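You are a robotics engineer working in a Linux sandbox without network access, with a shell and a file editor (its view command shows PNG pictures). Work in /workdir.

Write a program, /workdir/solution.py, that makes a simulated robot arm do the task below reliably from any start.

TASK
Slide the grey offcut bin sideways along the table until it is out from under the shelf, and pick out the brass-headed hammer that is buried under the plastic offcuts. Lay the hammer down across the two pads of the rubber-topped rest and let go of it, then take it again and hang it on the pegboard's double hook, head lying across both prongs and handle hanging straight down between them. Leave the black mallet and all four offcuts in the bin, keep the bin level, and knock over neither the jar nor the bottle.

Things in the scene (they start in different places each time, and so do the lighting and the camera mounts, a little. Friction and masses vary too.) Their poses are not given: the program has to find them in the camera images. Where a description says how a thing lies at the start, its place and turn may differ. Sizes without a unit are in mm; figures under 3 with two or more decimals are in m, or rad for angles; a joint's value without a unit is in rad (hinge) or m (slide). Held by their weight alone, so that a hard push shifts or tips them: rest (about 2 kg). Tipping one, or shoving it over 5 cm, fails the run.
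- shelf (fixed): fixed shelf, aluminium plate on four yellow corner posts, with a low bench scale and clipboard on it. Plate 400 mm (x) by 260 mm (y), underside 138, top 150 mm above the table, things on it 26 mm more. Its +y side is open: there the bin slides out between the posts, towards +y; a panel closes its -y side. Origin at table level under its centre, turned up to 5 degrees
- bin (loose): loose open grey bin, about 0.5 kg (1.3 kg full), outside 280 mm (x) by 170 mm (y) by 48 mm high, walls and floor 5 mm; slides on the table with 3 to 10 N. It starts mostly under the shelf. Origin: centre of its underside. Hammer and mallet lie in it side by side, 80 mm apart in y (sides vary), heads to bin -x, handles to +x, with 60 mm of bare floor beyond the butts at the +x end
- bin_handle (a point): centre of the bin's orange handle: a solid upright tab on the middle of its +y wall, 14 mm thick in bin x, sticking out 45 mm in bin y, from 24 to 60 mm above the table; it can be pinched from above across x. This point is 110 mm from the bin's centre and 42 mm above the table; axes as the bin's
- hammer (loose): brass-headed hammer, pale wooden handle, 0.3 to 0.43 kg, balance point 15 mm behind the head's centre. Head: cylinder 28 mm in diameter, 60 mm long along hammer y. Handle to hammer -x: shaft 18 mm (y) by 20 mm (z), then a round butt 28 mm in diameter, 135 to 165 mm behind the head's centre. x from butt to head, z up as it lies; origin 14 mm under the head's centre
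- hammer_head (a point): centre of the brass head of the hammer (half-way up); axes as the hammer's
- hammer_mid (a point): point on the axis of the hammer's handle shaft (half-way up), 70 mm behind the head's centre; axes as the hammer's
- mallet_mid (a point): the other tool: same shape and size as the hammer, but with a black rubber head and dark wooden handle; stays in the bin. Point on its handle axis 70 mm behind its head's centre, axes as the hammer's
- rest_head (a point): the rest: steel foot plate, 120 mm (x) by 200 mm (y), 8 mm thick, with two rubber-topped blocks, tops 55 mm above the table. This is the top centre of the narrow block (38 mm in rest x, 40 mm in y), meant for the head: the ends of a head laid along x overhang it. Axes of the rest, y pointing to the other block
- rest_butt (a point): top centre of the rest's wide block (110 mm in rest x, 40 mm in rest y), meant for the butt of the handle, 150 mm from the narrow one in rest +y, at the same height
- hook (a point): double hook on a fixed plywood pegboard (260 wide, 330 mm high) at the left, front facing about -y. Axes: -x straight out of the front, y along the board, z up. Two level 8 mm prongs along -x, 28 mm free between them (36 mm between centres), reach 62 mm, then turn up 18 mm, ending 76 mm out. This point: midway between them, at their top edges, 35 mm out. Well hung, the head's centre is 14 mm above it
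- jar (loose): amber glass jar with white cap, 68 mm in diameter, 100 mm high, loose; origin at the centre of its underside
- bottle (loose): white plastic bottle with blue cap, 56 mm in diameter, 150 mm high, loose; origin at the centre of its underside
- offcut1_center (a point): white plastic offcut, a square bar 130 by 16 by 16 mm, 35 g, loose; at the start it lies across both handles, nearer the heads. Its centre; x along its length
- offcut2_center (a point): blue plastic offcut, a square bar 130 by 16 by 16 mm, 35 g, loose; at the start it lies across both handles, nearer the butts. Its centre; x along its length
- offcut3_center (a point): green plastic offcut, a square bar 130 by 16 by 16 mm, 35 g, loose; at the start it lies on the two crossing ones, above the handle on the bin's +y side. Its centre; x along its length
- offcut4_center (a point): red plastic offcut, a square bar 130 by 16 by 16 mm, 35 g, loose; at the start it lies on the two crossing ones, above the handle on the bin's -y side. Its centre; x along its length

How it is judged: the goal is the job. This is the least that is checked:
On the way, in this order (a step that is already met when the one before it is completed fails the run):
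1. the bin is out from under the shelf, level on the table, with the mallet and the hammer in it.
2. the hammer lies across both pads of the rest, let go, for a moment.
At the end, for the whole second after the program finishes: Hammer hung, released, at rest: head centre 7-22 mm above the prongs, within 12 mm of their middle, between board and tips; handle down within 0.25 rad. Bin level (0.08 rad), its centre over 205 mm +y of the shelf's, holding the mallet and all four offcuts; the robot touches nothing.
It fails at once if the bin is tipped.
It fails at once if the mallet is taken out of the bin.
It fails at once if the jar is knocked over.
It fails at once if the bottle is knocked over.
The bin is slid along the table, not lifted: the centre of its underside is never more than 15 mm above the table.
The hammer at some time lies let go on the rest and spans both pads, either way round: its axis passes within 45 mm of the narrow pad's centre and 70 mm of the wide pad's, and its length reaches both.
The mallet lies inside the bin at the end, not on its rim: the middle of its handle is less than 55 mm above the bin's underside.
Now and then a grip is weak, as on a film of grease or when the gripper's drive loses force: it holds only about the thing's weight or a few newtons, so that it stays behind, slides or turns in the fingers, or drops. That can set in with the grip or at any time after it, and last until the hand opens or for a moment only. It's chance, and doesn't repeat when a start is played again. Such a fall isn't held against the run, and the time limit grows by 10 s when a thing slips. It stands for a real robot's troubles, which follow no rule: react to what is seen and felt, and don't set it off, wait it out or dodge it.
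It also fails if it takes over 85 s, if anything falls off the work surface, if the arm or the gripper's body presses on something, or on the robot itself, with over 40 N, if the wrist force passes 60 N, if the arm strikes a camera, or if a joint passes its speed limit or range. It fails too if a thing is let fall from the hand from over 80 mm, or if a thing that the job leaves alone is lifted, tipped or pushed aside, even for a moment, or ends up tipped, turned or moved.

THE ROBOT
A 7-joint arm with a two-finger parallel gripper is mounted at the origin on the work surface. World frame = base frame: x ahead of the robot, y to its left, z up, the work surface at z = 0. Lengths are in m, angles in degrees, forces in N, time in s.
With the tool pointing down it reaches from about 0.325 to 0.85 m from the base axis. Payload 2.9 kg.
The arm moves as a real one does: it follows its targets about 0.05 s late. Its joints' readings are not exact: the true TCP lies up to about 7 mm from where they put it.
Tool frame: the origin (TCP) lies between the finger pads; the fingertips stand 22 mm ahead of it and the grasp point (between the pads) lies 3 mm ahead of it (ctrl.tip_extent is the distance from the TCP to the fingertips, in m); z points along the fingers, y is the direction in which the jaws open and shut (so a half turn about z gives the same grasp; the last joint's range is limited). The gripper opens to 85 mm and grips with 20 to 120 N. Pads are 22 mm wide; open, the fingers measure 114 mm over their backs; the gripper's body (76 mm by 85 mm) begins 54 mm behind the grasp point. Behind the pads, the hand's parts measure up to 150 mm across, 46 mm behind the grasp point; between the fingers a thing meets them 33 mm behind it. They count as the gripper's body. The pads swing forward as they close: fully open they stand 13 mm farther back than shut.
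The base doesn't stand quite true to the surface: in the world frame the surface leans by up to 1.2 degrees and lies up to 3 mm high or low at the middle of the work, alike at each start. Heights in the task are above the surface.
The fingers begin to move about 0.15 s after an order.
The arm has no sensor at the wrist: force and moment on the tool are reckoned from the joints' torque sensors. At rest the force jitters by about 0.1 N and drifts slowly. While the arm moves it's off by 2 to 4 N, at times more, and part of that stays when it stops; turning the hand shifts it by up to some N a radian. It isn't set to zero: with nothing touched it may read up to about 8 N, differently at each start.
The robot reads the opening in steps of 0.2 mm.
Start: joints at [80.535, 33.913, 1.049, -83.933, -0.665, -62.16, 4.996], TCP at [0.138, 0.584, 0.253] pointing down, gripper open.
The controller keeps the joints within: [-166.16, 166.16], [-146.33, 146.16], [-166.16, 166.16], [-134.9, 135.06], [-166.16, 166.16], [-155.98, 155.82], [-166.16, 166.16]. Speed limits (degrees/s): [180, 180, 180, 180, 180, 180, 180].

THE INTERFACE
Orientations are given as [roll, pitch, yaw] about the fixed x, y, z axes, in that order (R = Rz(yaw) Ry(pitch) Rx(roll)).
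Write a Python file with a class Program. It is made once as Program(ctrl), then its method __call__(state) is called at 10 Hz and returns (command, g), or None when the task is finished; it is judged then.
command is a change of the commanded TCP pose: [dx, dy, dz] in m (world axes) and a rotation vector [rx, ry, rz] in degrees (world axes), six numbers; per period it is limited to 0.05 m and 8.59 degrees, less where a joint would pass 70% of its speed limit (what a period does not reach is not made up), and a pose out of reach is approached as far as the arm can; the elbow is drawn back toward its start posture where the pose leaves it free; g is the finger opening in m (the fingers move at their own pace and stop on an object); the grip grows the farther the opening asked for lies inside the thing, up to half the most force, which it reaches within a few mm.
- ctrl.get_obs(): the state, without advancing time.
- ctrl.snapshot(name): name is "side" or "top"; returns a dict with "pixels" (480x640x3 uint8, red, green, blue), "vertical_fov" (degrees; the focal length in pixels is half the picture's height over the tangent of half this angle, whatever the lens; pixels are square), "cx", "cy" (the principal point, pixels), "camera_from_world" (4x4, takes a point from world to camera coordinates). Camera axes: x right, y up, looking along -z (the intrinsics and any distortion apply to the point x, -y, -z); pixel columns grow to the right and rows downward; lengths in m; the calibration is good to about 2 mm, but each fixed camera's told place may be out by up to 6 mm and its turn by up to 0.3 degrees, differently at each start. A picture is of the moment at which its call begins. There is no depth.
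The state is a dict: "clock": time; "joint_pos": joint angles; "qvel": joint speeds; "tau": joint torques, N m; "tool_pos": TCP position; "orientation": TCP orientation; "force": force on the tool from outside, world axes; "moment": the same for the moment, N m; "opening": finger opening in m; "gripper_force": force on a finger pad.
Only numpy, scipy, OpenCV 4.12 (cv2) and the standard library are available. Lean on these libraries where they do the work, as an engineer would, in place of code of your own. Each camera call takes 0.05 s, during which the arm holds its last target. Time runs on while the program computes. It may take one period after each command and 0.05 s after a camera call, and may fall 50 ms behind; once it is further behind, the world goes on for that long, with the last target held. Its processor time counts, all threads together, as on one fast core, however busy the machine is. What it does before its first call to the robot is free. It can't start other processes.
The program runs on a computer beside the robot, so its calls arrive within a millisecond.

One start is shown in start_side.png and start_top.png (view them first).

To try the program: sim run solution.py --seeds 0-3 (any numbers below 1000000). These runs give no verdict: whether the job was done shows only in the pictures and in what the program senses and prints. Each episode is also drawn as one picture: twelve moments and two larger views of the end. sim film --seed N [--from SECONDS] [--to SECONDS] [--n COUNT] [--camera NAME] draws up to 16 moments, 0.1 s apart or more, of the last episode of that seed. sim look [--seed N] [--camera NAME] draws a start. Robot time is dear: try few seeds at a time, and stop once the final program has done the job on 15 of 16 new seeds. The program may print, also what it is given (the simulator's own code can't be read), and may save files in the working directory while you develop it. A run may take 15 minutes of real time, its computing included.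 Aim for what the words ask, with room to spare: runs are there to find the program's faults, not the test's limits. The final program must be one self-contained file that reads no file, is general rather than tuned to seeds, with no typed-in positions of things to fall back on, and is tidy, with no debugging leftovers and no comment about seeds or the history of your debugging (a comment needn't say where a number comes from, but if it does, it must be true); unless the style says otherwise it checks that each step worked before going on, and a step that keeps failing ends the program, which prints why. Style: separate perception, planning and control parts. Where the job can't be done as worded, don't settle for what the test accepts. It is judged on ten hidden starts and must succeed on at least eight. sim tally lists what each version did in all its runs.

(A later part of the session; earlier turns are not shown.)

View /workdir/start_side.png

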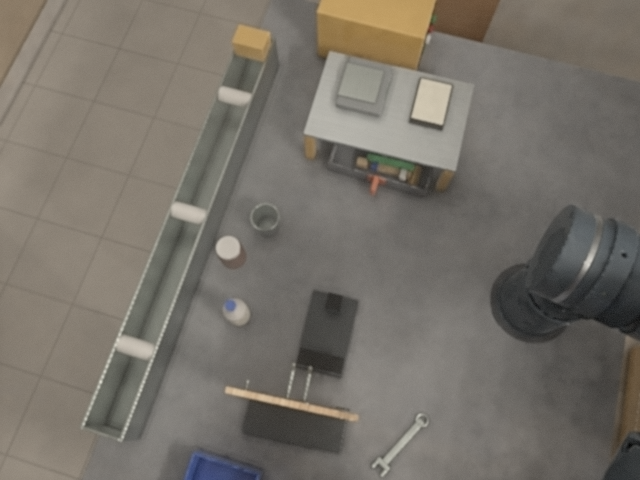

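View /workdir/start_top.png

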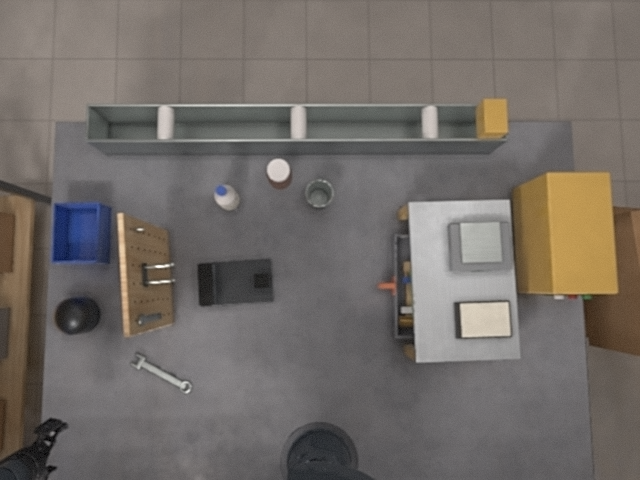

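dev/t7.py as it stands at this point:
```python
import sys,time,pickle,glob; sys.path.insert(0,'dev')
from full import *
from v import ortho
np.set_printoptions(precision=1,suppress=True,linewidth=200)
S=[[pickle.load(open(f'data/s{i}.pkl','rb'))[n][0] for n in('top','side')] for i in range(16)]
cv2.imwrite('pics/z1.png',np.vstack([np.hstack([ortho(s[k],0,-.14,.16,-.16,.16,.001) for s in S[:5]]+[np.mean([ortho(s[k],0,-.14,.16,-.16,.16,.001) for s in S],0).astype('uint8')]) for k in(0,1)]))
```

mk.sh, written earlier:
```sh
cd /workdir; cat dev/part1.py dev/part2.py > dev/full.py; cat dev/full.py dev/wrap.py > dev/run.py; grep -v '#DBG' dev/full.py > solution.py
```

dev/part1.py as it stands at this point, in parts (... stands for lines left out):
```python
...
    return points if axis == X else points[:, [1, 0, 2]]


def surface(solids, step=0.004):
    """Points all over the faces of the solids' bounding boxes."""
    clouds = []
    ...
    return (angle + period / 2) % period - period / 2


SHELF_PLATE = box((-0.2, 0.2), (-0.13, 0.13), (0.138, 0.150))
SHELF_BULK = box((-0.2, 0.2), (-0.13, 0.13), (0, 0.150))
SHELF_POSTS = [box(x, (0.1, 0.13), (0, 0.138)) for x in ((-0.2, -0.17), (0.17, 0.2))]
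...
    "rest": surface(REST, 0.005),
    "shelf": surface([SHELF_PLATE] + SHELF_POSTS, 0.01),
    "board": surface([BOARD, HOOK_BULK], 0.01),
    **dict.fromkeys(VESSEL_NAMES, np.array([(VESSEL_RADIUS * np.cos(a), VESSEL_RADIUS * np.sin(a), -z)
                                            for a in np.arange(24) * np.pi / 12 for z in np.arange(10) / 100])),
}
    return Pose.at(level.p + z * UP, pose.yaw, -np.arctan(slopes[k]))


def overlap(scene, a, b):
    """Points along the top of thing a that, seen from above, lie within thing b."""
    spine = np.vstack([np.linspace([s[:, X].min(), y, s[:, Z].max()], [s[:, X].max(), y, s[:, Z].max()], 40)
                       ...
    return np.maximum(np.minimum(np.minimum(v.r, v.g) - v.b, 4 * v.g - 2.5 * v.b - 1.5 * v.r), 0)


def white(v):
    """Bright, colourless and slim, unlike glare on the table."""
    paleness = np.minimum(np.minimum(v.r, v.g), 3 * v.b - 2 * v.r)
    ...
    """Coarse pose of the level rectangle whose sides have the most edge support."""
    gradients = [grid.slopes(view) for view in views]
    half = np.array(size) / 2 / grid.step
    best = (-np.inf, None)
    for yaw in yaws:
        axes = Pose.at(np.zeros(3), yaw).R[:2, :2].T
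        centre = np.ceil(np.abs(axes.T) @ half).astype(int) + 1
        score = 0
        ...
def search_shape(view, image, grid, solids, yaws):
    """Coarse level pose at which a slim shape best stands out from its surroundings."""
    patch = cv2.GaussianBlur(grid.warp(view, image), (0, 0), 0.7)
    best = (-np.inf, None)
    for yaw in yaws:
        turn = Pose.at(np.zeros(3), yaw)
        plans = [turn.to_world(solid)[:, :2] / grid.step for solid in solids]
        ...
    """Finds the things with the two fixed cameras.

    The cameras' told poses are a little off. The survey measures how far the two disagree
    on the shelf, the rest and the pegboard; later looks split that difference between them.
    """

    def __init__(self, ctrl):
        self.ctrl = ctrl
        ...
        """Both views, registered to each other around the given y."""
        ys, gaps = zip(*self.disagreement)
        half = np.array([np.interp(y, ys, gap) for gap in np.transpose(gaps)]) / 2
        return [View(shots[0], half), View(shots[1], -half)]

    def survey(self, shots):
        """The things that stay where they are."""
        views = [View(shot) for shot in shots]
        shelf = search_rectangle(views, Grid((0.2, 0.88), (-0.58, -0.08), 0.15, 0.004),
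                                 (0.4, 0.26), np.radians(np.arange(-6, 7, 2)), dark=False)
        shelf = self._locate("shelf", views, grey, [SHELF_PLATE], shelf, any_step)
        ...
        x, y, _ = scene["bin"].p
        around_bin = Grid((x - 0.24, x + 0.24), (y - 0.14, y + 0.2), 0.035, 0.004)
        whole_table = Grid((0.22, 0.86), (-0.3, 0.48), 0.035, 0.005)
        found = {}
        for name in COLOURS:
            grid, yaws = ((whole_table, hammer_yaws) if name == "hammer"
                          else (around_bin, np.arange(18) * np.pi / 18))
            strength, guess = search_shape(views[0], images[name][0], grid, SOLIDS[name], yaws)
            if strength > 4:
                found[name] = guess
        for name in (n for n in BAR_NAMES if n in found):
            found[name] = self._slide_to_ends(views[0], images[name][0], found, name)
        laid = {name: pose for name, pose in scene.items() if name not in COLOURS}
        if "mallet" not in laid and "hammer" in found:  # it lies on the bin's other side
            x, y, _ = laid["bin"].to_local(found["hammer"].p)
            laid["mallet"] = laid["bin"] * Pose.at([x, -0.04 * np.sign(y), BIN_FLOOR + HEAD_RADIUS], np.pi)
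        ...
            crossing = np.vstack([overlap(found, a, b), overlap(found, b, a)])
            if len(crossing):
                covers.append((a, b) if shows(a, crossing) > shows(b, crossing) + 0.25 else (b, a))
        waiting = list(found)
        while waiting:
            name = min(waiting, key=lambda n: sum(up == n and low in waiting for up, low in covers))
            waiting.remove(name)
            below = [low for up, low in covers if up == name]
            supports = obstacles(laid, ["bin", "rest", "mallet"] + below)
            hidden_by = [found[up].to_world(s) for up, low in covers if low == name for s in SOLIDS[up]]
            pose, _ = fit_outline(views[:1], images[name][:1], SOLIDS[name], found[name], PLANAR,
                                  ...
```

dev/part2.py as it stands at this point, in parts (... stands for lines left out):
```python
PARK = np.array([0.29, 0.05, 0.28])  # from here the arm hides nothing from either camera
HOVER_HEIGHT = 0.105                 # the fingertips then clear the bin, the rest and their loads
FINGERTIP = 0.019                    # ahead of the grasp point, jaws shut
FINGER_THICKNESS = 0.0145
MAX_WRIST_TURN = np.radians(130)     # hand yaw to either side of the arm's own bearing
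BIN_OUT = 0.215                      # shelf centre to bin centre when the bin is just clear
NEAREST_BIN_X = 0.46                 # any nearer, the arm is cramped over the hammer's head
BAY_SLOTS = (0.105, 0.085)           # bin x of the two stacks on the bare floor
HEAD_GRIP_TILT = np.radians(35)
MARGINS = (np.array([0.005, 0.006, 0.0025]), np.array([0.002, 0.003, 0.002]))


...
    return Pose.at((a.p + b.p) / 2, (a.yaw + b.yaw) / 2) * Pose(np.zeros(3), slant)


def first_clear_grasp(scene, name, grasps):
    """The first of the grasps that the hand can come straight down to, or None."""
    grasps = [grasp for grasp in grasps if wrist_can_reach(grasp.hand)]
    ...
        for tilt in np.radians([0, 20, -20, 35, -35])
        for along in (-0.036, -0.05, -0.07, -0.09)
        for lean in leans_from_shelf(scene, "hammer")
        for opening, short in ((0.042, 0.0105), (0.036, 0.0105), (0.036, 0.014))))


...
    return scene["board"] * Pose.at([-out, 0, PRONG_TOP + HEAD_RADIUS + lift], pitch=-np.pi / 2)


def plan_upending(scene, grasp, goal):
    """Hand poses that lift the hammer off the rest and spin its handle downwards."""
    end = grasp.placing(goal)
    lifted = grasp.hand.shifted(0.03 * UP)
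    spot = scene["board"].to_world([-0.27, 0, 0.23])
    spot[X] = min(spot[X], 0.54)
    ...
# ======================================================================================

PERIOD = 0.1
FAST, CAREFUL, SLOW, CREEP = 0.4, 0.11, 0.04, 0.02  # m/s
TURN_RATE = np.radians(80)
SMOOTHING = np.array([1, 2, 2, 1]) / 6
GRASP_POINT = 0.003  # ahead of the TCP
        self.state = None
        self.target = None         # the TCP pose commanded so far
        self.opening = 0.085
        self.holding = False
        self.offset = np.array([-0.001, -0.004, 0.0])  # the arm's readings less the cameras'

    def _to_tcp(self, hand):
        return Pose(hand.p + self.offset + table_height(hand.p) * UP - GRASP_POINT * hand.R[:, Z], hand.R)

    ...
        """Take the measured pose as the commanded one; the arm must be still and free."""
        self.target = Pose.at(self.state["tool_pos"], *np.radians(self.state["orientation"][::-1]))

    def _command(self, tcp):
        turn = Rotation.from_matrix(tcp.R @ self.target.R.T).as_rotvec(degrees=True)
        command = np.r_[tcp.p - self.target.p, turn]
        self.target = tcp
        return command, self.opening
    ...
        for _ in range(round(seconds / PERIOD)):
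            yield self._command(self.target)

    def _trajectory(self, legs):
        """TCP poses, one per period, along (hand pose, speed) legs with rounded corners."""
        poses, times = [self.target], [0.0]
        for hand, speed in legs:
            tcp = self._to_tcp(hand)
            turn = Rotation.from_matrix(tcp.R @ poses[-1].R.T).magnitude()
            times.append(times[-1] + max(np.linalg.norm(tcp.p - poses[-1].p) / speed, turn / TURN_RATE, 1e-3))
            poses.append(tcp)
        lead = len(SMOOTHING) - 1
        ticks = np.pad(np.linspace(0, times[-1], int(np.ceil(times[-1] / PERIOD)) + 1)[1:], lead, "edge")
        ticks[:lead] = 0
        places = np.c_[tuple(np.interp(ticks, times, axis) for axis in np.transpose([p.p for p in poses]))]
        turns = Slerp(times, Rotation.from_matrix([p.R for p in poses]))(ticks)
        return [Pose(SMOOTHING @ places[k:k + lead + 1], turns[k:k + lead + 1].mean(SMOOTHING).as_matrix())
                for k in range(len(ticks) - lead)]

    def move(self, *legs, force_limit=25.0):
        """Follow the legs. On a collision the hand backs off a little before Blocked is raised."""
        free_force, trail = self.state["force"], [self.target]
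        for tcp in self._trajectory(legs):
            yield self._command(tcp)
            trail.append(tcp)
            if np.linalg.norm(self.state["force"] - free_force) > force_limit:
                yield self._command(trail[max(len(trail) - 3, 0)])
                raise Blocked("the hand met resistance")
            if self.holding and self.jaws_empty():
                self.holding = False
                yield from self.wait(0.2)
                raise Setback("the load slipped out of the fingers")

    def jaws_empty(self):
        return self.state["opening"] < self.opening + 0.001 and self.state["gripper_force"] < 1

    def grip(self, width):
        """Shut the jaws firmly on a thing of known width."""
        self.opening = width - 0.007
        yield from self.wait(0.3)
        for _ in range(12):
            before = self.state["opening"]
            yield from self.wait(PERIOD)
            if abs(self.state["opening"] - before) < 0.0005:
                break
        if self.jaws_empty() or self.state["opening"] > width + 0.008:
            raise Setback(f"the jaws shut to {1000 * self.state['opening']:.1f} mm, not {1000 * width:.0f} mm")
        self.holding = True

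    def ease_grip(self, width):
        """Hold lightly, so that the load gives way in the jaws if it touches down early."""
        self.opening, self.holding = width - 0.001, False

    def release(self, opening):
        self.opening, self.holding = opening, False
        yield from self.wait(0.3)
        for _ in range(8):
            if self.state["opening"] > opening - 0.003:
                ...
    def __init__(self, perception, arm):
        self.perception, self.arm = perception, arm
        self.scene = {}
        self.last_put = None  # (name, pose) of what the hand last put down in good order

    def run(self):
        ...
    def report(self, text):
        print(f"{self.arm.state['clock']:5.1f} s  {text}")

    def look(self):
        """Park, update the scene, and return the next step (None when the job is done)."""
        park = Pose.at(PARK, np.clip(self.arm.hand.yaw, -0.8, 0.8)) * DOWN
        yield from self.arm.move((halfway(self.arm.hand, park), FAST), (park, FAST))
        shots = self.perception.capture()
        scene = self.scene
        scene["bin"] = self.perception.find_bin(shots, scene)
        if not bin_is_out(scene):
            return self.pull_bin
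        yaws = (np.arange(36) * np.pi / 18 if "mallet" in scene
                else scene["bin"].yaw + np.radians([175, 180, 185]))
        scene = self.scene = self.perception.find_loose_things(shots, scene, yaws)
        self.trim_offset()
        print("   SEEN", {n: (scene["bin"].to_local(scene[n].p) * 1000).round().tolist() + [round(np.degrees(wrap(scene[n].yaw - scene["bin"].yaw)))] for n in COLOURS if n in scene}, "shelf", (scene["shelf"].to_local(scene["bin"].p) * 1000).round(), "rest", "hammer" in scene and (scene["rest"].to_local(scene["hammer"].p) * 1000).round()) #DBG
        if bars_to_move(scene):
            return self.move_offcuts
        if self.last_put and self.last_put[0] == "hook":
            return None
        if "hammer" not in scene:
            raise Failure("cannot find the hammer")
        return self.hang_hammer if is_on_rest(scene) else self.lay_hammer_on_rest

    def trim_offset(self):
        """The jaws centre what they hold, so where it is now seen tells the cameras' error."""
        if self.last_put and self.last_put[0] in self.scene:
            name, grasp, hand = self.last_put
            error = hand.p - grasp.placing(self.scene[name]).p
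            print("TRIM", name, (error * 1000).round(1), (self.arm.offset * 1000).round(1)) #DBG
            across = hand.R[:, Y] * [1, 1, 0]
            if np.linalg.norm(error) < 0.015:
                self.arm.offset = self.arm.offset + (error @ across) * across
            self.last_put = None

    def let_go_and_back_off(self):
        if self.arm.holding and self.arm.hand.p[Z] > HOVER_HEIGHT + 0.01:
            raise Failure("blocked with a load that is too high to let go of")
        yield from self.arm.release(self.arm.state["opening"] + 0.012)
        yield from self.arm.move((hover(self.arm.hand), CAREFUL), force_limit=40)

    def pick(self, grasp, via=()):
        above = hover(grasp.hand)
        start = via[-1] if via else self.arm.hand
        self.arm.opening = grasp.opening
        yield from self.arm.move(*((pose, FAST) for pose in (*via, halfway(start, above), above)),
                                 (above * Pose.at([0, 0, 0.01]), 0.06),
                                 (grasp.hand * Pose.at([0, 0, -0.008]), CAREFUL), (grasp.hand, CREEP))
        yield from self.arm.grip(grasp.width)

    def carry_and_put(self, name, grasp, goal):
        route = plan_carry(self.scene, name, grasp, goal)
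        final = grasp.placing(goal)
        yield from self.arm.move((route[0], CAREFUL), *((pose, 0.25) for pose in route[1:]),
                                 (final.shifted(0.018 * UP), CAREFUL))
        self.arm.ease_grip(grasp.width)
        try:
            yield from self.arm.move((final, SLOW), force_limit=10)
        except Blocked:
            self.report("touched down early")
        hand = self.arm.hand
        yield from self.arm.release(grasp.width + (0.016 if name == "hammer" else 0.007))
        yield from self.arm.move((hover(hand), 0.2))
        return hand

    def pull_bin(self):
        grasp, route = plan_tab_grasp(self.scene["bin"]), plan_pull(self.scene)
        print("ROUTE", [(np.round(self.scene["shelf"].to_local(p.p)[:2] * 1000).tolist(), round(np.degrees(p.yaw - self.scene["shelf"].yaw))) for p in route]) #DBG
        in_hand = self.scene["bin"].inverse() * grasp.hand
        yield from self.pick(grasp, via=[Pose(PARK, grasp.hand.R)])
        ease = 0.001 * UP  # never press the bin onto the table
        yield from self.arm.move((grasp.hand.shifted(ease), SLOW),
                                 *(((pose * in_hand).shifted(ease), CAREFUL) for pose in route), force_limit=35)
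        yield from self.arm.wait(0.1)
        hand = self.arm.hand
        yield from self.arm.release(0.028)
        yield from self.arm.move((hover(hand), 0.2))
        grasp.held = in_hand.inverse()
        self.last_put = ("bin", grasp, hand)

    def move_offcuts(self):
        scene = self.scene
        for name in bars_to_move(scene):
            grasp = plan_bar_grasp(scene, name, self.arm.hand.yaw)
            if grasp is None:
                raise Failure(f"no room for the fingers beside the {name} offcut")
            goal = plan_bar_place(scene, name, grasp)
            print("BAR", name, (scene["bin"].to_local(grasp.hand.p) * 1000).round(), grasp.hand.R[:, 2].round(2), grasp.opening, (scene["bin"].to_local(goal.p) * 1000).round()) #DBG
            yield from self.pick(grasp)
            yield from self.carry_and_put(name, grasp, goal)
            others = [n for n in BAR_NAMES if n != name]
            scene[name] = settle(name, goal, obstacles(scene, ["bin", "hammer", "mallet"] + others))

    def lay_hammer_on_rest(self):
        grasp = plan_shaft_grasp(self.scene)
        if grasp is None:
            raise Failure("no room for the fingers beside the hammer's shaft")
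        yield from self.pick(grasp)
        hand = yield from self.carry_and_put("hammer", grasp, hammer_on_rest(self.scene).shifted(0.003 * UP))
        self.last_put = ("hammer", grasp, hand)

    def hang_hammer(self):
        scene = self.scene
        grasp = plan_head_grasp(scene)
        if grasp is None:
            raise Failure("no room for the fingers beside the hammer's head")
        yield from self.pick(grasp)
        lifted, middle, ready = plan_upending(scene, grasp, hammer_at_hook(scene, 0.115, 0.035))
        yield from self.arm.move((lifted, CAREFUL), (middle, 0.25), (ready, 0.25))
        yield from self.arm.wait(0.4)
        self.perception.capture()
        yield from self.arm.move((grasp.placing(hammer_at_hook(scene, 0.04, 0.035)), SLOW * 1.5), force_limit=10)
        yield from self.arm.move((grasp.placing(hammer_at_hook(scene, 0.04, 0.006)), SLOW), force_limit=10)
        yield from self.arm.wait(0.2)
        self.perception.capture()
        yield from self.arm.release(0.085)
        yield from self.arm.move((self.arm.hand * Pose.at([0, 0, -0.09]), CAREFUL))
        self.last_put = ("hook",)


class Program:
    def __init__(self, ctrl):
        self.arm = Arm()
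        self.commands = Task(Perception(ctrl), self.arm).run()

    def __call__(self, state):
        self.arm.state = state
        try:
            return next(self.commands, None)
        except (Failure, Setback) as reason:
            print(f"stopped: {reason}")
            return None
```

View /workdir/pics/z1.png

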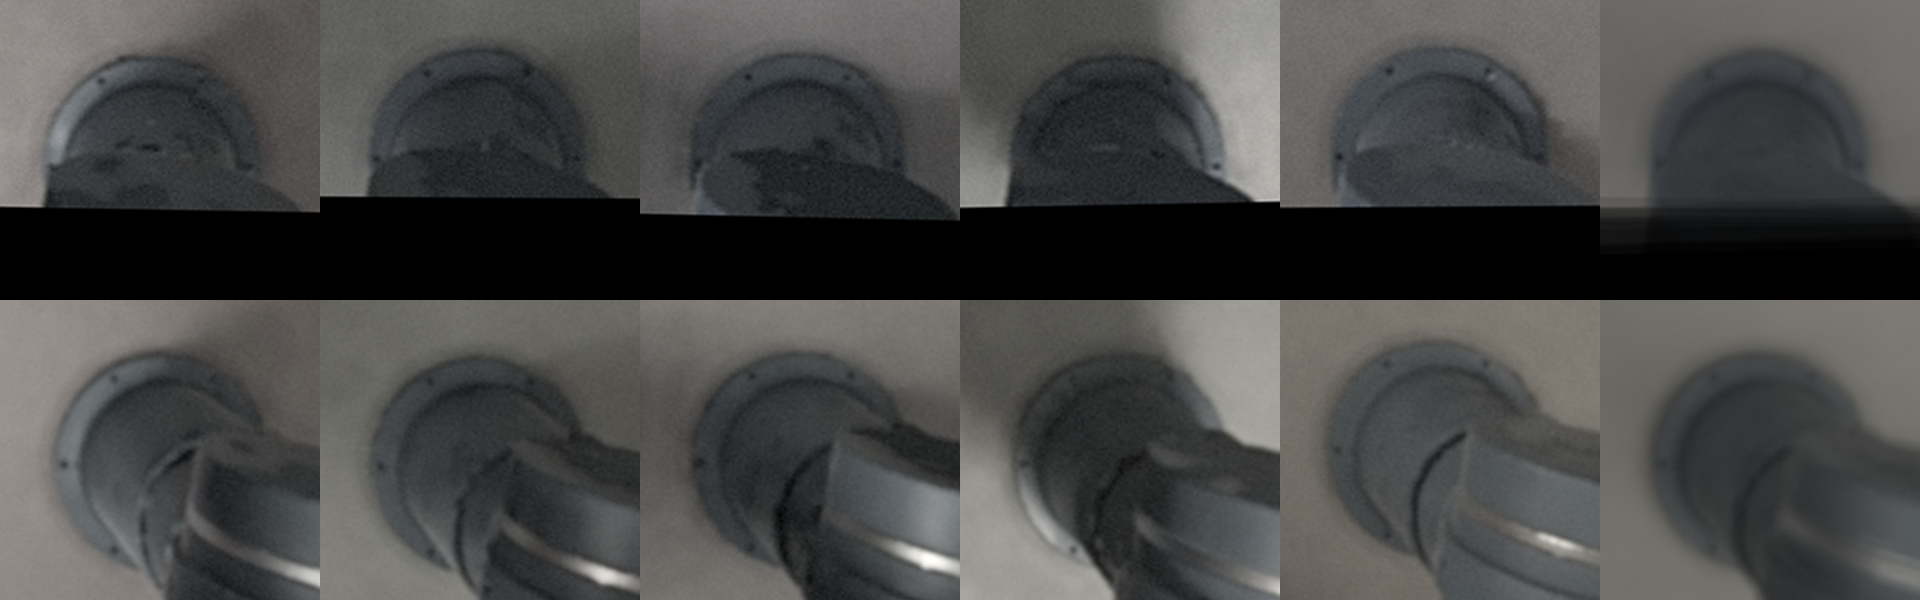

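```bash
cd /workdir; cat > dev/t7.py <<'E'
import sys,time,pickle,glob; sys.path.insert(0,'dev')
from full import *
np.set_printoptions(precision=1,suppress=True,linewidth=200)
S=[[pickle.load(open(f'data/s{i}.pkl','rb'))[n][0] for n in('top','side')] for i in range(16)]
G=[]
for s in S:
    P=Perception(None); P.survey(s); G.append((P.disagreement[0][1]+P.disagreement[1][1])[:2]/2)
G=np.array(G); a=np.arange(48)*np.pi/24
col=[np.array([(.085*np.cos(t),.085*np.sin(t),.03) for t in a[::4]]+[(.125*np.cos(t),.125*np.sin(t),.3) for t in a[::4]])]
for name,f in(('grey',lambda v:-grey(v)),('blue',lambda v:v.b-v.r),('mix3',lambda v:3*(v.b-v.r)-grey(v)),('mix6',lambda v:6*(v.b-v.r)-grey(v))):
  for r in(.105,.107,.109):
    disc=np.c_[r*np.cos(a),r*np.sin(a),0*a]; R=[];Q=[]
    for s in S:
        o=[fit_outline([v],[f(v)],[disc],Pose.at([0,0,.004]),(X,Y),1,(6,4,2),col) for v in map(View,s)]
        R.append([p.p[:2] for p,q in o]);Q.append([q for p,q in o])
    R=np.array(R); e=(R[:,1]-R[:,0]-G)*1000
    print(name,r,np.mean(Q,0)*100,np.min(Q,0)*100,'resid',e.mean(0),e.std(0),np.abs(e-e.mean(0)).max(0),'mean',R.mean((0,1))*1000,R.mean(1).std(0)*1000,R.mean(1)[[1,0,4]].ravel()*1000)
E
python3 dev/t7.py
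```

```text
grey 0.105 [68.1 64.4] [54.7 51.2] resid [-3.4  2.3] [5.8 5.2] [21.9 17.1] mean [3.8 2.6] [1.5 3.6] [ 3.8  4.8  3.3  5.6  0.4 -4.3]
grey 0.107 [75.1 75.7] [57.3 62.7] resid [-0.9  1.8] [1.6 2.3] [2.8 3.7] mean [2.6 2.2] [2.6 3. ] [ 2.   3.4  1.3  4.8 11.5  4.2]
grey 0.109 [79.1 81.8] [67.5 70.9] resid [-0.  -0.2] [1.7 2.1] [3.3 3.8] mean [0.5 1.4] [2.8 2.9] [ 0.1  2.4 -0.9  4.2  9.9  3.5]
blue 0.105 [80.2 81. ] [66.2 74.4] resid [-0.8 -1.4] [1.6 2.5] [2.7 4. ] mean [0.1 1. ] [3.  2.9] [-0.3  2.8 -2.7  4.3  9.7  3.7]
blue 0.107 [82.  79.4] [72.4 66.3] resid [ 0.  -3.1] [1.6 2.3] [2.7 4.4] mean [-2.  0.] [3.  2.9] [-2.3  1.6 -4.8  3.1  7.5  2.7]
blue 0.109 [79.2 74.4] [70.  68.6] resid [ 0.8 -4.8] [1.5 2.7] [3.2 4.6] mean [-4.  -0.8] [2.9 2.9] [-4.   1.2 -6.5  1.7  4.9  2.3]
mix3 0.105 [72.8 72.2] [62.8 53. ] resid [-1.2  2.6] [1.4 2.5] [2.7 5.5] mean [4.3 2.9] [2.6 3.1] [ 3.3  4.8  2.5  6.3 13.4  4.4]
mix3 0.107 [80.5 81.3] [73.4 64.7] resid [-0.6  1. ] [1.6 2.3] [2.5 4.4] mean [2.2 2.1] [2.7 3. ] [ 1.5  3.7  0.4  5.4 11.1  3.6]
mix3 0.109 [84.  86.6] [74.7 72.3] resid [ 0.1 -0.6] [1.6 2.2] [3.3 4.3] mean [0.1 1.1] [2.7 2.8] [-0.3  2.4 -1.3  4.1  9.2  2.5]
mix6 0.105 [75.4 73.3] [66.7 55.4] resid [-1.1  2.2] [1.3 2.5] [2.  4.9] mean [3.9 2.7] [2.6 3. ] [ 2.8  5.   2.1  6.3 12.6  4.1]
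mix6 0.107 [84.6 81.4] [74.7 69.4] resid [-0.6  0.6] [1.5 2.2] [3.1 4.8] mean [1.8 1.8] [2.6 2.8] [ 1.1  3.5  0.1  5.1 10.8  3.2]
mix6 0.109 [85.8 83.3] [78.5 72.3] resid [ 0. -1.] [1.5 2.4] [3.1 4.6] mean [-0.4  1. ] [2.6 2.7] [-0.9  2.3 -1.9  3.8  8.3  2.2]
```

```bash
cd /workdir; python3 - <<'E'
s=open('dev/part1.py').read()
s=s.replace('''def surface(solids''','''def circle(radius, z, count):
    angles = np.arange(count) * 2 * np.pi / count
    return np.c_[radius * np.cos(angles), radius * np.sin(angles), np.full(count, z)]


def surface(solids''')
a=s.index("    **dict.fromkeys(VESSEL_NAMES"); b=s.index("}\n",a)
s=s[:a]+"    **dict.fromkeys(VESSEL_NAMES, np.vstack([circle(VESSEL_RADIUS, -k / 100, 24) for k in range(10)])),\n"+s[b:]
s=s.replace('''SHELF_PLATE = ''','''# The robot's own base, at the world's origin: the flange, and the column that hides part of it.
BASE_FLANGE = circle(0.109, 0.004, 48)
BASE_COLUMN = np.vstack([circle(0.085, 0.03, 12), circle(0.125, 0.3, 12)])

SHELF_PLATE = ''',1)
s=s.replace('''def white(v):''','''def brass(v):
    return 100 * (v.r - v.b) / (grey(v) + 60)


def robot_paint(v):
    return 3 * (v.b - v.r) - grey(v)


def white(v):''')
s=s.replace('''    on the shelf, the rest and the pegboard; later looks split that difference between them.
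''','''    on the shelf, the rest and the pegboard; later looks split that difference between them.
    The error that they share shows in where they see the robot's base.
''')
s=s.replace('''y rising
''','''y rising
        self.shift = np.zeros(3)
''')
s=s.replace("return [View(shots[0], half), View(shots[1], -half)]","return [View(shots[0], self.shift + half), View(shots[1], self.shift - half)]")
s=s.replace('''        views = [View(shot) for shot in shots]
''','''        bases = [fit_outline([v], [robot_paint(v)], [BASE_FLANGE], Pose.at(np.zeros(3)), (X, Y), 1,
                             (6, 4, 2), [BASE_COLUMN]) for v in map(View, shots)]
        if min(share for _, share in bases) > 0.5:
            self.shift = -np.mean([pose.p for pose, _ in bases], axis=0)
        print("BASE", (self.shift * 1000).round(1), [round(q, 2) for _, q in bases]) #DBG
        views = [View(shot, self.shift) for shot in shots]
''')
s=s.replace('''        found = {}
        for name in COLOURS:''','''        laid = {name: pose for name, pose in scene.items() if name not in COLOURS}
        found = {}
        for name in COLOURS:''')
s=s.replace('''            if strength > 4:
                found[name] = guess
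''','''            print("     ", name, round(strength), end="") #DBG
            stowed = name in BAR_NAMES and name in scene and is_in_bay(scene["bin"], scene[name])
            if stowed and (strength < 25 or is_in_bay(scene["bin"], guess)):
                laid[name] = scene[name]  # in the stack it may be hidden, but it is known
            elif strength > 6:
                found[name] = guess
''')
s=s.replace('''        laid = {name: pose for name, pose in scene.items() if name not in COLOURS}
        if "mallet"''','''        if "mallet"''')
s=s.replace('''        waiting = list(found)
''','''        waiting, ground = list(found), ["bin", "rest", "mallet"] + [n for n in BAR_NAMES if n in laid]
''').replace('obstacles(laid, ["bin", "rest", "mallet"] + below)','obstacles(laid, ground + below)')
s=s.replace('''def overlap(scene''','''def is_in_bay(bin_pose, bar):
    """Whether a bar lies on the bare floor beyond the butts."""
    ends = bin_pose.to_local(bar.to_world([[-0.05, 0, 0], [0.05, 0, 0]]))
    return bool((ends[:, X] > 0.068).all() and (np.abs(ends[:, :2]) < BIN_INSIDE).all())


def overlap(scene''')
s+='''
    def find_upright_hammer(self, shots, scene, expected):
        """A hammer near the hook: its head's centre and how far its handle leans to the board.

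        Returns None if no head shows near the expected pose.
        """
        views = self.views(shots, scene["board"].p[Y])
        images = [brass(v) for v in views]
        x, y, z = expected.p
        grid = Grid((x - 0.06, x + 0.06), (y - 0.04, y + 0.04), z, 0.002)
        strength, guess = search_shape(views[1], images[1], grid, [HEAD], [scene["board"].yaw])
        head, share = fit_outline(views, images, [HEAD], Pose(guess.p, expected.R), (X, Y, Z), 3, (4, 3, 2))
        leans = np.radians(np.arange(0, 95, 2))
        butts = head.to_world(BUTT_CENTRE[X] * np.c_[np.cos(leans), 0 * leans, np.sin(leans)])
        shows_wood = views[1].read(images[1], butts) > 12
        lean = leans[np.cumsum(shows_wood - 0.5).argmax()] - HEAD_RADIUS / -BUTT_CENTRE[X]
        print("HEAD", round(strength), round(share, 2), ((head.p - expected.p) @ scene["board"].R * 1000).round(1), round(np.degrees(lean))) #DBG
        return (head.p, max(lean, 0.0)) if strength > 15 and share > 0.3 else None
'''
open('dev/part1.py','w').write(s)

s=open('dev/part2.py').read()
s=s.replace("FINGER_THICKNESS = 0.0145","FINGER_THICKNESS = 0.011              # near the tip; farther up it slopes outwards")
s=s.replace("(0.036, 0.0105), (0.036, 0.014))","(0.036, 0.0105), (0.036, 0.014), (0.03, 0.014))")
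s=s.replace("np.array([-0.001, -0.004, 0.0])","np.array([-0.0013, -0.002, 0.0])")
a=s.index("    def _trajectory"); b=s.index("    def jaws_empty")
s=s[:a]+'''    def _trajectory(self, legs):
        """TCP poses, one per period, along (hand pose, speed) legs with rounded corners."""
        ends = [self.target] + [self._to_tcp(hand) for hand, _ in legs]
        knots = np.arange(len(ends))
        turn_at = Slerp(knots, Rotation.from_matrix([end.R for end in ends]))

        def place_at(s):
            return np.transpose([np.interp(s, knots, axis) for axis in np.transpose([end.p for end in ends])])

        # The last joint has to make up both the hand's turn and the arm's swing about the base.
        s = np.linspace(0, len(legs), 5 * len(legs) + 1)
        places, turns = place_at(s), turn_at(s)
        wrists = places - WRIST_LENGTH * turns.apply(UP)
        swing = np.abs(np.diff(np.arctan2(wrists[:, Y], wrists[:, X])))
        turn = (turns[1:] * turns[:-1].inv()).magnitude()
        travel = np.linalg.norm(np.diff(places, axis=0), axis=1) / np.repeat([v for _, v in legs], 5)
        durations = np.max([travel, turn / TURN_RATE, (turn + 1.5 * swing) / JOINT_RATE], axis=0)
        times = np.r_[0, np.cumsum(durations + 1e-5)]
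        lead = len(SMOOTHING) - 1
        ticks = np.pad(np.linspace(0, times[-1], int(np.ceil(times[-1] / PERIOD)) + 1), (lead - 1, lead), "edge")
        s = np.interp(ticks, times, s)
        places, turns = place_at(s), turn_at(s)
        return [Pose(SMOOTHING @ places[k:k + lead + 1], turns[k:k + lead + 1].mean(SMOOTHING).as_matrix())
                for k in range(len(ticks) - lead)]

    def move(self, *legs, force_limit=25.0):
        """Follow the legs. On a collision the hand backs off a little before Blocked is raised."""
        forces, trail = [self.state["force"]], [self.target]
        for tcp in self._trajectory(legs):
            yield self._command(tcp)
            trail.append(tcp)
            forces.append(self.state["force"])
            self.in_doubt |= np.abs(self.state["qvel"]).max() > 118 or abs(self.state["joint_pos"][3]) > 133
            # Shutting jaws press down for a moment, so a move that starts then gets a new zero.
            zero = forces[0] if self.since_grip > 7 else self.force_before_grip
            if self.since_grip > 5 and np.linalg.norm(forces[-1] - zero) > force_limit:
                yield self._command(trail[max(len(trail) - 4, 0)])
                raise Blocked("the hand met resistance")
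            if self.holding and self.jaws_empty():
                self.holding = False
                yield from self.wait(0.2)
                raise Setback("the load slipped out of the fingers")

    def travel(self, *legs):
        """A move through free space that makes up what the joints' limits may have cut off."""
        yield from self.move(*legs)
        if self.in_doubt:
            yield from self.wait(0.6)
            self.sync()
            print("RESYNC", ((self.hand.p - legs[-1][0].p) * 1000).round(1)) #DBG
            yield from self.move((legs[-1][0], CAREFUL))

'''+s[b:]
# simpler guard: one zero, taken by the caller's last free reading
s=s.replace('''        forces, trail = [self.state["force"]], [self.target]
        for tcp in self._trajectory(legs):
            yield self._command(tcp)
            trail.append(tcp)
            forces.append(self.state["force"])
''','''        zero, trail = self.state["force"], [self.target]
        just_gripped, self.force_before_grip = self.force_before_grip, None
        if just_gripped is not None:  # shutting jaws press down until the hand has begun to rise
            zero = just_gripped
        for tcp in self._trajectory(legs):
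            yield self._command(tcp)
            trail.append(tcp)
''').replace('''            # Shutting jaws press down for a moment, so a move that starts then gets a new zero.
            zero = forces[0] if self.since_grip > 7 else self.force_before_grip
            if self.since_grip > 5 and np.linalg.norm(forces[-1] - zero) > force_limit:
''','''            watching = just_gripped is None or len(trail) > 7
            if watching and np.linalg.norm(self.state["force"] - zero) > force_limit:
''')
s=s.replace('''        self.holding = False
        self.offset''','''        self.holding = False
        self.in_doubt = False      # whether the arm may have left part of a command undone
        self.force_before_grip = None
        self.offset''')
s=s.replace('''[::-1]))

    def _command''','''[::-1]))
        self.in_doubt = False

    def _command''')
s=s.replace('''        self.opening = width - 0.007
''','''        self.opening, self.force_before_grip = width - 0.007, self.state["force"]
''').replace('''if abs(self.state["opening"] - before) < 0.0005:''','''if self.state["gripper_force"] > 40 or abs(self.state["opening"] - before) < 0.0005:''')
s=s.replace("TURN_RATE = np.radians(80)","TURN_RATE, JOINT_RATE = np.radians(82), np.radians(108)\nWRIST_LENGTH = 0.337")
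s=s.replace('''def first_clear_grasp''','''def way_to(start, goal):
    """The goal, with a pose before it where the shortest turn might wind the wrist up."""
    return [halfway(start, goal), goal] if abs(goal.yaw - start.yaw) > np.radians(150) else [goal]


def first_clear_grasp''')
a=s.index("    def look(self)"); b=s.index("class Program")
s=s[:a]+'''    def look(self):
        """Park, update the scene, and return the next step (None when the job is done)."""
        yield from self.arm.travel((Pose.at(PARK, np.clip(self.arm.hand.yaw, -1.7, 1.7)) * DOWN, FAST))
        shots = self.perception.capture()
        self.scene["bin"] = self.perception.find_bin(shots, self.scene)
        if not bin_is_out(self.scene):
            self.last_put = None
            return self.pull_bin
        yaws = (np.arange(36) * np.pi / 18 if "mallet" in self.scene
                else self.scene["bin"].yaw + np.radians([175, 180, 185]))
        hung = self.hook_tried and self.hammer_is_hung(shots)
        scene = self.scene = self.perception.find_loose_things(shots, self.scene, [] if hung else yaws)
        print("\\n   SEEN", {n: (scene["bin"].to_local(scene[n].p) * 1000).round().tolist() + [round(np.degrees(wrap(scene[n].yaw - scene["bin"].yaw)))] for n in COLOURS if n in scene}, "shelf", (scene["shelf"].to_local(scene["bin"].p) * 1000).round(), "rest", "hammer" in scene and (scene["rest"].to_local(scene["hammer"].p) * 1000).round()) #DBG
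        self.trim_offset()
        if bars_to_move(scene):
            return self.move_offcuts
        if hung:
            missing = [name for name in BAR_NAMES if name not in scene]
            if missing:
                raise Failure(f"the hammer is hung, but these offcuts are not to be seen: {missing}")
            return None
        if "hammer" not in scene:
            raise Failure("cannot find the hammer")
        return self.hang_hammer if is_on_rest(scene) else self.lay_hammer_on_rest

    def hammer_is_hung(self, shots):
        expected = hammer_at_hook(self.scene, HUNG_OUT, 0)
        seen = self.perception.find_upright_hammer(shots, self.scene, expected)
        if seen is None:
            return False
        out, across, up = (seen[0] - expected.p) @ self.scene["board"].R
        if abs(out) > 0.03 or abs(across) > 0.012 or abs(up) > 0.014 or seen[1] > 0.25:
            raise Failure("the hammer is on the hook, but it hangs askew")
        return True

    def trim_offset(self):
        """The jaws centre what they hold, so where it is now seen tells the error across them."""
        if self.last_put and self.last_put[0] in self.scene:
            name, held, hand = self.last_put
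            error = (hand * held).p - self.scene[name].p
            print("TRIM", name, (error * 1000).round(1), (self.arm.offset * 1000).round(1)) #DBG
            across = hand.R[:, Y] * [1, 1, 0]
            if np.linalg.norm(error[:2]) < 0.008:
                self.arm.offset = self.arm.offset + (error @ across) * across
        self.last_put = None

    def let_go_and_back_off(self):
        if self.arm.holding and self.arm.hand.p[Z] > HOVER_HEIGHT + 0.01:
            raise Failure("blocked with a load that is too high to let go of")
        yield from self.arm.release(min(self.arm.state["opening"] + 0.014, 0.085))
        yield from self.arm.move((hover(self.arm.hand), CAREFUL), force_limit=np.inf)

    def pick(self, grasp, via=()):
        route = [*via, *way_to(via[-1] if via else self.arm.hand, hover(grasp.hand))]
        self.arm.opening = grasp.opening
        yield from self.arm.travel(*((pose, FAST) for pose in route))
        yield from self.arm.move((grasp.hand * Pose.at([0, 0, -0.007]), CAREFUL), (grasp.hand, CREEP),
                                 force_limit=15)
        yield from self.arm.grip(grasp.width)

    def carry_and_put(self, name, grasp, goal):
        lifted, *route = plan_carry(self.scene, name, grasp, goal)
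        final = grasp.placing(goal)
        yield from self.arm.travel((lifted, CAREFUL), *((pose, CARRY) for pose in route),
                                   (final.shifted(0.02 * UP), CAREFUL))
        self.arm.ease_grip(grasp.width)
        try:
            yield from self.arm.move((final, SLOW), force_limit=10)
        except Blocked:
            self.report("touched down early")
        yield from self.arm.release(grasp.width + (0.016 if name == "hammer" else 0.007))
        hand = self.arm.hand
        yield from self.arm.move((hover(hand), CARRY))
        return hand

    def pull_bin(self):
        grasp, route = plan_tab_grasp(self.scene["bin"]), plan_pull(self.scene)
        in_bin = self.scene["bin"].inverse() * grasp.hand
        yield from self.pick(grasp, via=[Pose(PARK, grasp.hand.R)])
        ease = 0.003 * UP  # the hand must not press the bin onto the table
        yield from self.arm.move((grasp.hand.shifted(ease), CREEP),
                                 *(((pose * in_bin).shifted(ease), CAREFUL) for pose in route), force_limit=40)
        yield from self.arm.wait(0.2)
        yield from self.arm.release(0.028)
        self.last_put = ("bin", in_bin.inverse(), self.arm.hand)
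        yield from self.arm.move((hover(self.arm.hand), CARRY))

    def move_offcuts(self):
        scene = self.scene
        for name in bars_to_move(scene):
            grasp = plan_bar_grasp(scene, name, self.arm.hand.yaw)
            if grasp is None:
                raise Failure(f"no room for the fingers beside the {name} offcut")
            goal = plan_bar_place(scene, name, grasp)
            print("BAR", name, (scene["bin"].to_local(grasp.hand.p) * 1000).round(), grasp.hand.R[:, 2].round(2), grasp.opening, (scene["bin"].to_local(goal.p) * 1000).round()) #DBG
            yield from self.pick(grasp)
            yield from self.carry_and_put(name, grasp, goal)
            others = [n for n in BAR_NAMES if n != name]
            scene[name] = settle(name, goal, obstacles(scene, ["bin", "hammer", "mallet"] + others))

    def lay_hammer_on_rest(self):
        grasp = plan_shaft_grasp(self.scene)
        if grasp is None:
            raise Failure("no room for the fingers beside the hammer's shaft")
        print("SHAFT", (grasp.held.p * 1000).round(), grasp.hand.R[:, 2].round(2), grasp.opening) #DBG
        yield from self.pick(grasp)
        hand = yield from self.carry_and_put("hammer", grasp, hammer_on_rest(self.scene).shifted(0.003 * UP))
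        self.last_put = ("hammer", grasp.held, hand)

    def hang_hammer(self):
        grasp = plan_head_grasp(self.scene)
        if grasp is None:
            raise Failure("no room for the fingers beside the hammer's head")

        def at_hook(out, lift):
            return grasp.placing(hammer_at_hook(self.scene, out, lift))

        yield from self.pick(grasp)
        self.hook_tried = True
        lifted, middle, upright = plan_upending(self.scene, grasp, at_hook(0.19, PASSING_LIFT))
        yield from self.arm.travel((lifted, CAREFUL), (middle, CARRY), (upright, CARRY))
        yield from self.check_hold(grasp, mind_lean=True)
        for _ in range(MAX_TRIES):
            yield from self.arm.travel((at_hook(0.11, PASSING_LIFT), CAREFUL))
            yield from self.check_hold(grasp, mind_lean=False)
            try:
                yield from self.arm.move((at_hook(0.105, PASSING_LIFT), CREEP),
                                         (at_hook(HUNG_OUT, PASSING_LIFT), 0.06), force_limit=15)
                break
            except Blocked:
                self.report("the shaft met a prong")
        else:
            raise Failure("the shaft does not go in between the prongs")
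        try:
            yield from self.arm.move((at_hook(HUNG_OUT, 0.004), SLOW), force_limit=10)
            yield from self.arm.wait(0.1)
        except Blocked:
            self.report("touched down early")
        self.perception.find_upright_hammer(self.perception.capture(), self.scene, self.arm.hand * grasp.held) #DBG
        yield from self.arm.release(0.085)
        yield from self.arm.move((self.arm.hand * Pose.at([0, 0, -0.09]), CAREFUL), force_limit=np.inf)

    def check_hold(self, grasp, mind_lean):
        """See how the hammer really sits in the hand, and plan with that from now on."""
        yield from self.arm.wait(0.3)
        expected = self.arm.hand * grasp.held
        seen = self.perception.find_upright_hammer(self.perception.capture(), self.scene, expected)
        if seen is None:
            if self.arm.jaws_empty():
                self.arm.holding = False
                raise Setback("the hammer slipped out of the fingers")
            raise Failure("cannot see the hammer in the hand")
        head, lean = seen
        lean = min(lean, MAX_LEAN) if mind_lean and lean > 0.12 else 0.0
        grasp.held = self.arm.hand.inverse() * Pose([*head[:2], expected.p[Z]], expected.R) * Pose.at(np.zeros(3), pitch=-lean)


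'''+s[b:]
s=s.replace("self.last_put = None  # (name, pose) of what the hand last put down in good order","self.last_put = None  # name, pose in the hand, and hand pose of what was just let go\n        self.hook_tried = False")
s=s.replace("FAST, CAREFUL, SLOW, CREEP = 0.4, 0.11, 0.04, 0.02","FAST, CARRY, CAREFUL, SLOW, CREEP = 0.4, 0.25, 0.11, 0.04, 0.02")
s=s.replace("MARGINS = (","""HUNG_OUT = 0.038                     # from the board to the head's centre
PASSING_LIFT = 0.034                 # of the head while it passes over the upturned tips
MAX_LEAN = np.radians(30)            # of a handle that has swung, that the hand can make up for
MARGINS = (""")
s=s.replace('''def plan_upending(scene, grasp, goal):
    """Hand poses that lift the hammer off the rest and spin its handle downwards."""
    end = grasp.placing(goal)
''','''def plan_upending(scene, grasp, end):
    """Hand poses that lift the hammer off the rest and spin its handle downwards."""
''')
open('dev/part2.py','w').write(s)
s=open('dev/part1.py').read()
s=s.replace("    best = (-np.inf, None)\n    for yaw in yaws:\n        turn =","    best = (0.0, None)\n    for yaw in yaws:\n        turn =")
s=s.replace('''[scene["board"].yaw])
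''','''[scene["board"].yaw])
        if strength < 12:
            return None
''').replace("if strength > 15 and share > 0.3","if share > 0.3")
open('dev/part1.py','w').write(s)
E
sh dev/mk.sh; sim run dev/run.py --seeds 0-3
```

```text
seed 0: ran (64.91 s, 0.61 s of it while the program computed)
  peaks (forces smoothed over 0.04 s; joint_speed as a share of its limit): {'wrist_N': 34.2, 'joint_speed': 0.64}
  printed:
    ID 1645083
    BASE [ 0.5 -2.3 -0. ] [np.float64(0.84), np.float64(0.85)]
      0.8 s  pull bin
          hammer 8      white 28      blue 16      green 21      red 50
       SEEN {'hammer': [-93.0, -43.0, 19.0, 176], 'white': [-63.0, -4.0, 37.0, 88], 'blue': [18.0, 4.0, 37.0, 91], 'green': [-22.0, 44.0, 53.0, 2], 'red': [-15.0, -39.0, 53.0, 175]} shelf [-45. 263.   0.] rest [-170. -193.   19.]
    TRIM bin [ 0.1 -0.9  3. ] [-1.3 -2.   0. ]
      9.3 s  move offcuts
    BAR red [-15. -39.  69.] [ 0.  0. -1.] 0.042 [105.  -0.  16.]
    BAR green [-22.  44.  71.] [-0. -0. -1.] 0.042 [85.  0. 25.]
    BAR white [-63.  -4.  55.] [ 0. -0. -1.] 0.042 [105.  -0.  32.]
    BAR blue [18.  4. 53.] [ 0. -0. -1.] 0.042 [85.  0. 43.]
          hammer 13      white 59      blue 30      green 3      red 2
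       SEEN {'hammer': [-91.0, -45.0, 19.0, 178], 'white': [105.0, 0.0, 29.0, 90], 'blue': [85.0, 0.0, 29.0, 90], 'green': [85.0, 0.0, 13.0, 90], 'red': [105.0, 0.0, 13.0, 90]} shelf [-45. 263.   0.] rest [-169. -194.   19.]
     35.6 s  lay hammer on rest
    SHAFT [-36.  -0.  14.] [ 0.  0. -1.] 0.03
          hammer 15      white 62      blue 35      green 11      red 2
       SEEN {'hammer': [59.0, 168.0, 69.0, -84], 'white': [105.0, 0.0, 29.0, 90], 'blue': [70.0, -3.0, 25.0, 77], 'green': [85.0, 0.0, 13.0, 90], 'red': [105.0, 0.0, 13.0, 90]} shelf [-45. 263.   0.] rest [ 5. -0. 69.]
    TRIM hammer [-5.3  0.4  3. ] [-1.1 -2.   0. ]
     44.4 s  hang hammer
     47.9 s  setback: the load slipped out of the fingers
          hammer 14      white 60      blue 35      green 12      red 2
       SEEN {'hammer': [52.0, 167.0, 69.0, -86], 'white': [105.0, 0.0, 29.0, 90], 'blue': [71.0, -3.0, 25.0, 77], 'green': [85.0, 0.0, 13.0, 90], 'red': [105.0, 0.0, 13.0, 90]} shelf [-45. 263.   0.] rest [-2. -1. 69.]
     50.0 s  hang hammer
    HEAD 19 0.88 [ 6.6  4.3 14.3] 1
    HEAD 19 0.78 [ 0.7  0.4 19.9] 3
    HEAD 20 0.79 [-2.5 -1.8 16.6] 19
    HEAD 19 0.75 [-2.7 -0.3  7.6] 19
    stopped: the hammer is on the hook, but it hangs askew
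seed 1: ran (58.73 s, 0.53 s of it while the program computed)
  peaks (forces smoothed over 0.04 s; joint_speed as a share of its limit): {'wrist_N': 21.82, 'joint_speed': 0.49}
  printed:
    ID 0094664
    BASE [ 1.6 -4.1 -0. ] [np.float64(0.85), np.float64(0.86)]
      0.8 s  pull bin
          hammer 14      white 39      blue 20      green 26      red 52
       SEEN {'hammer': [-93.0, 37.0, 19.0, -180], 'white': [-64.0, -6.0, 37.0, 91], 'blue': [18.0, -2.0, 37.0, 93], 'green': [-16.0, 38.0, 53.0, -5], 'red': [-13.0, -41.0, 53.0, 2]} shelf [-57. 276.   0.] rest [-135. -148.   19.]
    TRIM bin [ 2. -1.  3.] [-1.3 -2.   0. ]
      9.5 s  move offcuts
    BAR green [-16.  38.  69.] [-0. -0. -1.] 0.042 [105.  -0.  16.]
    BAR red [-13. -41.  69.] [ 0. -0. -1.] 0.042 [85. -0. 27.]
    BAR white [-64.  -6.  55.] [ 0.  0. -1.] 0.042 [105.  -0.  32.]
    BAR blue [18. -2. 53.] [ 0.  0. -1.] 0.042 [85. -0. 43.]
          hammer 23      white 81      blue 37      green 4      red 27
       SEEN {'hammer': [-97.0, 36.0, 19.0, -179], 'white': [105.0, 0.0, 29.0, 90], 'blue': [85.0, 0.0, 29.0, 90], 'green': [105.0, 0.0, 13.0, -90], 'red': [85.0, 0.0, 13.0, 90]} shelf [-57. 276.   0.] rest [-139. -149.   19.]
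     35.7 s  lay hammer on rest
    SHAFT [-36.  -0.  10.] [-0.  0. -1.] 0.042
          hammer 25      white 78      blue 36      green 4      red 28
       SEEN {'hammer': [70.0, 163.0, 69.0, -100], 'white': [105.0, 0.0, 29.0, 90], 'blue': [85.0, 0.0, 29.0, 90], 'green': [105.0, 0.0, 13.0, -90], 'red': [85.0, 0.0, 13.0, 90]} shelf [-57. 276.   0.] rest [ 3.  5. 69.]
    TRIM hammer [-3.3 -4.8  3. ] [ 0.6 -1.9  0. ]
     44.1 s  hang hammer
    HEAD 22 0.71 [7.1 0.1 6.4] 1
    HEAD 21 0.67 [ 2.6  1.8 14.4] 1
    HEAD 21 0.65 [-3.8 -0.8 14.6] 1
    HEAD 21 0.79 [-4.6 -2.9  5.1] -1
          hammer 0      white 79      blue 36      green 4      red 28
       SEEN {'white': [105.0, 0.0, 29.0, 90], 'blue': [85.0, 0.0, 29.0, 90], 'green': [105.0, 0.0, 13.0, -90], 'red': [85.0, 0.0, 13.0, 90]} shelf [-57. 276.   0.] rest False
     57.2 s  done: the hammer hangs on the hook and the offcuts are in the bin
seed 2: ran (64.92 s, 0.62 s of it while the program computed)
  peaks (forces smoothed over 0.04 s; joint_speed as a share of its limit): {'wrist_N': 26.24, 'joint_speed': 0.57}
  printed:
    ID 0134889
    BASE [-9.2 -2.3 -0. ] [np.float64(0.8), np.float64(0.87)]
      0.8 s  pull bin
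          hammer 10      white 40      blue 20      green 25      red 46
       SEEN {'hammer': [-94.0, -39.0, 19.0, 179], 'white': [-63.0, -2.0, 37.0, 89], 'blue': [20.0, 8.0, 37.0, 89], 'green': [-14.0, 39.0, 53.0, 175], 'red': [-24.0, -46.0, 53.0, 3]} shelf [-21. 276.   0.] rest [ -43. -177.   19.]
    TRIM bin [ 0.7 -0.9  3. ] [-1.3 -2.   0. ]
      9.6 s  move offcuts
    BAR red [-24. -46.  71.] [-0. -0. -1.] 0.042 [105.  -0.  16.]
    BAR green [-14.  39.  69.] [ 0.  0. -1.] 0.042 [85.  0. 27.]
    BAR white [-63.  -2.  55.] [ 0. -0. -1.] 0.042 [105.  -0.  32.]
    BAR blue [20.  8. 53.] [ 0. -0. -1.] 0.042 [85.  0. 43.]
          hammer 24      white 85      blue 36      green 0      red 0
       SEEN {'hammer': [-97.0, -39.0, 19.0, 178], 'white': [105.0, 0.0, 29.0, 90], 'blue': [85.0, 0.0, 29.0, 90], 'green': [85.0, 0.0, 13.0, 90], 'red': [105.0, 0.0, 13.0, 90]} shelf [-21. 276.   0.] rest [ -46. -176.   19.]
     35.9 s  lay hammer on rest
    SHAFT [-36.  -0.  10.] [ 0.  0. -1.] 0.042
     40.0 s  setback: the load slipped out of the fingers
          hammer 24      white 85      blue 36      green 0      red 0
       SEEN {'hammer': [-97.0, -36.0, 19.0, 179], 'white': [105.0, 0.0, 29.0, 90], 'blue': [85.0, 0.0, 29.0, 90], 'green': [85.0, 0.0, 13.0, 90], 'red': [105.0, 0.0, 13.0, 90]} shelf [-21. 276.   0.] rest [ -46. -173.   19.]
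     42.1 s  lay hammer on rest
    SHAFT [-36.  -0.  10.] [ 0.  0. -1.] 0.042
          hammer 27      white 84      blue 36      green 1      red 0
       SEEN {'hammer': [-65.0, 141.0, 69.0, -83], 'white': [105.0, -0.0, 29.0, 90], 'blue': [85.0, -0.0, 29.0, 90], 'green': [85.0, -0.0, 13.0, 90], 'red': [105.0, -0.0, 13.0, 90]} shelf [-21. 276.   0.] rest [ 4. -0. 69.]
    TRIM hammer [-4.2  0.2  3. ] [-0.5 -2.1  0. ]
     50.4 s  hang hammer
    HEAD 20 0.68 [ 9.1  3.5 10.9] 3
    HEAD 19 0.57 [ 1.3 -0.4 13.4] 3
    HEAD 19 0.65 [-2.4 -1.  -1.1] 19
    HEAD 18 0.76 [-2.6 -1.7 -8.6] 15
    stopped: the hammer is on the hook, but it hangs askew
seed 3: ran (59.62 s, 0.62 s of it while the program computed)
  peaks (forces smoothed over 0.04 s; joint_speed as a share of its limit): {'wrist_N': 12.75, 'joint_speed': 0.57}
  printed:
    ID 1152938
    BASE [ 0.8  3.4 -0. ] [np.float64(0.84), np.float64(0.91)]
      0.9 s  pull bin
          hammer 8      white 23      blue 11      green 27      red 43
       SEEN {'hammer': [-96.0, -39.0, 19.0, -179], 'white': [-64.0, 1.0, 37.0, 88], 'blue': [22.0, -3.0, 37.0, 92], 'green': [-20.0, 39.0, 53.0, 174], 'red': [-17.0, -43.0, 53.0, 2]} shelf [ -1. 277.   0.] rest [-208. -294.   19.]
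    TRIM bin [-3.6 -2.3  3. ] [-1.3 -2.   0. ]
      9.5 s  move offcuts
    BAR red [-17. -43.  71.] [ 0. -0. -1.] 0.042 [105.  -0.  16.]
    BAR green [-20.  39.  69.] [ 0.  0. -1.] 0.042 [85.  0. 27.]
    BAR white [-64.   1.  55.] [ 0. -0. -1.] 0.042 [105.  -0.  32.]
    BAR blue [22. -3. 53.] [ 0.  0. -1.] 0.042 [85.  0. 43.]
          hammer 21      white 58      blue 25      green 0      red 1
       SEEN {'hammer': [-93.0, -42.0, 19.0, -180], 'white': [105.0, -0.0, 29.0, 90], 'blue': [85.0, -0.0, 29.0, 90], 'green': [85.0, -0.0, 13.0, 90], 'red': [105.0, -0.0, 13.0, 90]} shelf [ -1. 277.   0.] rest [-205. -296.   19.]
     35.6 s  lay hammer on rest
    SHAFT [-36.  -0.  10.] [-0.  0. -1.] 0.042
          hammer 24      white 58      blue 25      green 0      red 1
       SEEN {'hammer': [127.0, 242.0, 69.0, -94], 'white': [105.0, -0.0, 29.0, 90], 'blue': [85.0, -0.0, 29.0, 90], 'green': [85.0, -0.0, 13.0, 90], 'red': [105.0, -0.0, 13.0, 90]} shelf [ -2. 277.   0.] rest [ 0. -1. 69.]
    TRIM hammer [-0.4  1.3  3. ] [-4.9 -2.   0. ]
     44.9 s  hang hammer
    HEAD 20 0.79 [9.7 1.5 8.7] 9
    HEAD 21 0.71 [ 3.4  0.4 16.3] -1
    HEAD 22 0.72 [-1.3 -2.1 13.8] 17
    HEAD 22 0.77 [-3.   0.   2.6] -3
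          hammer 0      white 56      blue 25      green 0      red 1
       SEEN {'white': [105.0, -0.0, 29.0, 90], 'blue': [85.0, -0.0, 29.0, 90], 'green': [85.0, -0.0, 13.0, 90], 'red': [105.0, -0.0, 13.0, 90]} shelf [ -1. 277.   0.] rest False
     58.1 s  done: the hammer hangs on the hook and the offcuts are in the bin
seed 0 drawn, picture: /workdir/pics/film_33_0.png
seed 1 drawn, picture: /workdir/pics/film_33_1.png
seed 2 drawn, picture: /workdir/pics/film_33_2.png
seed 3 drawn, picture: /workdir/pics/film_33_3.png
4 run
```

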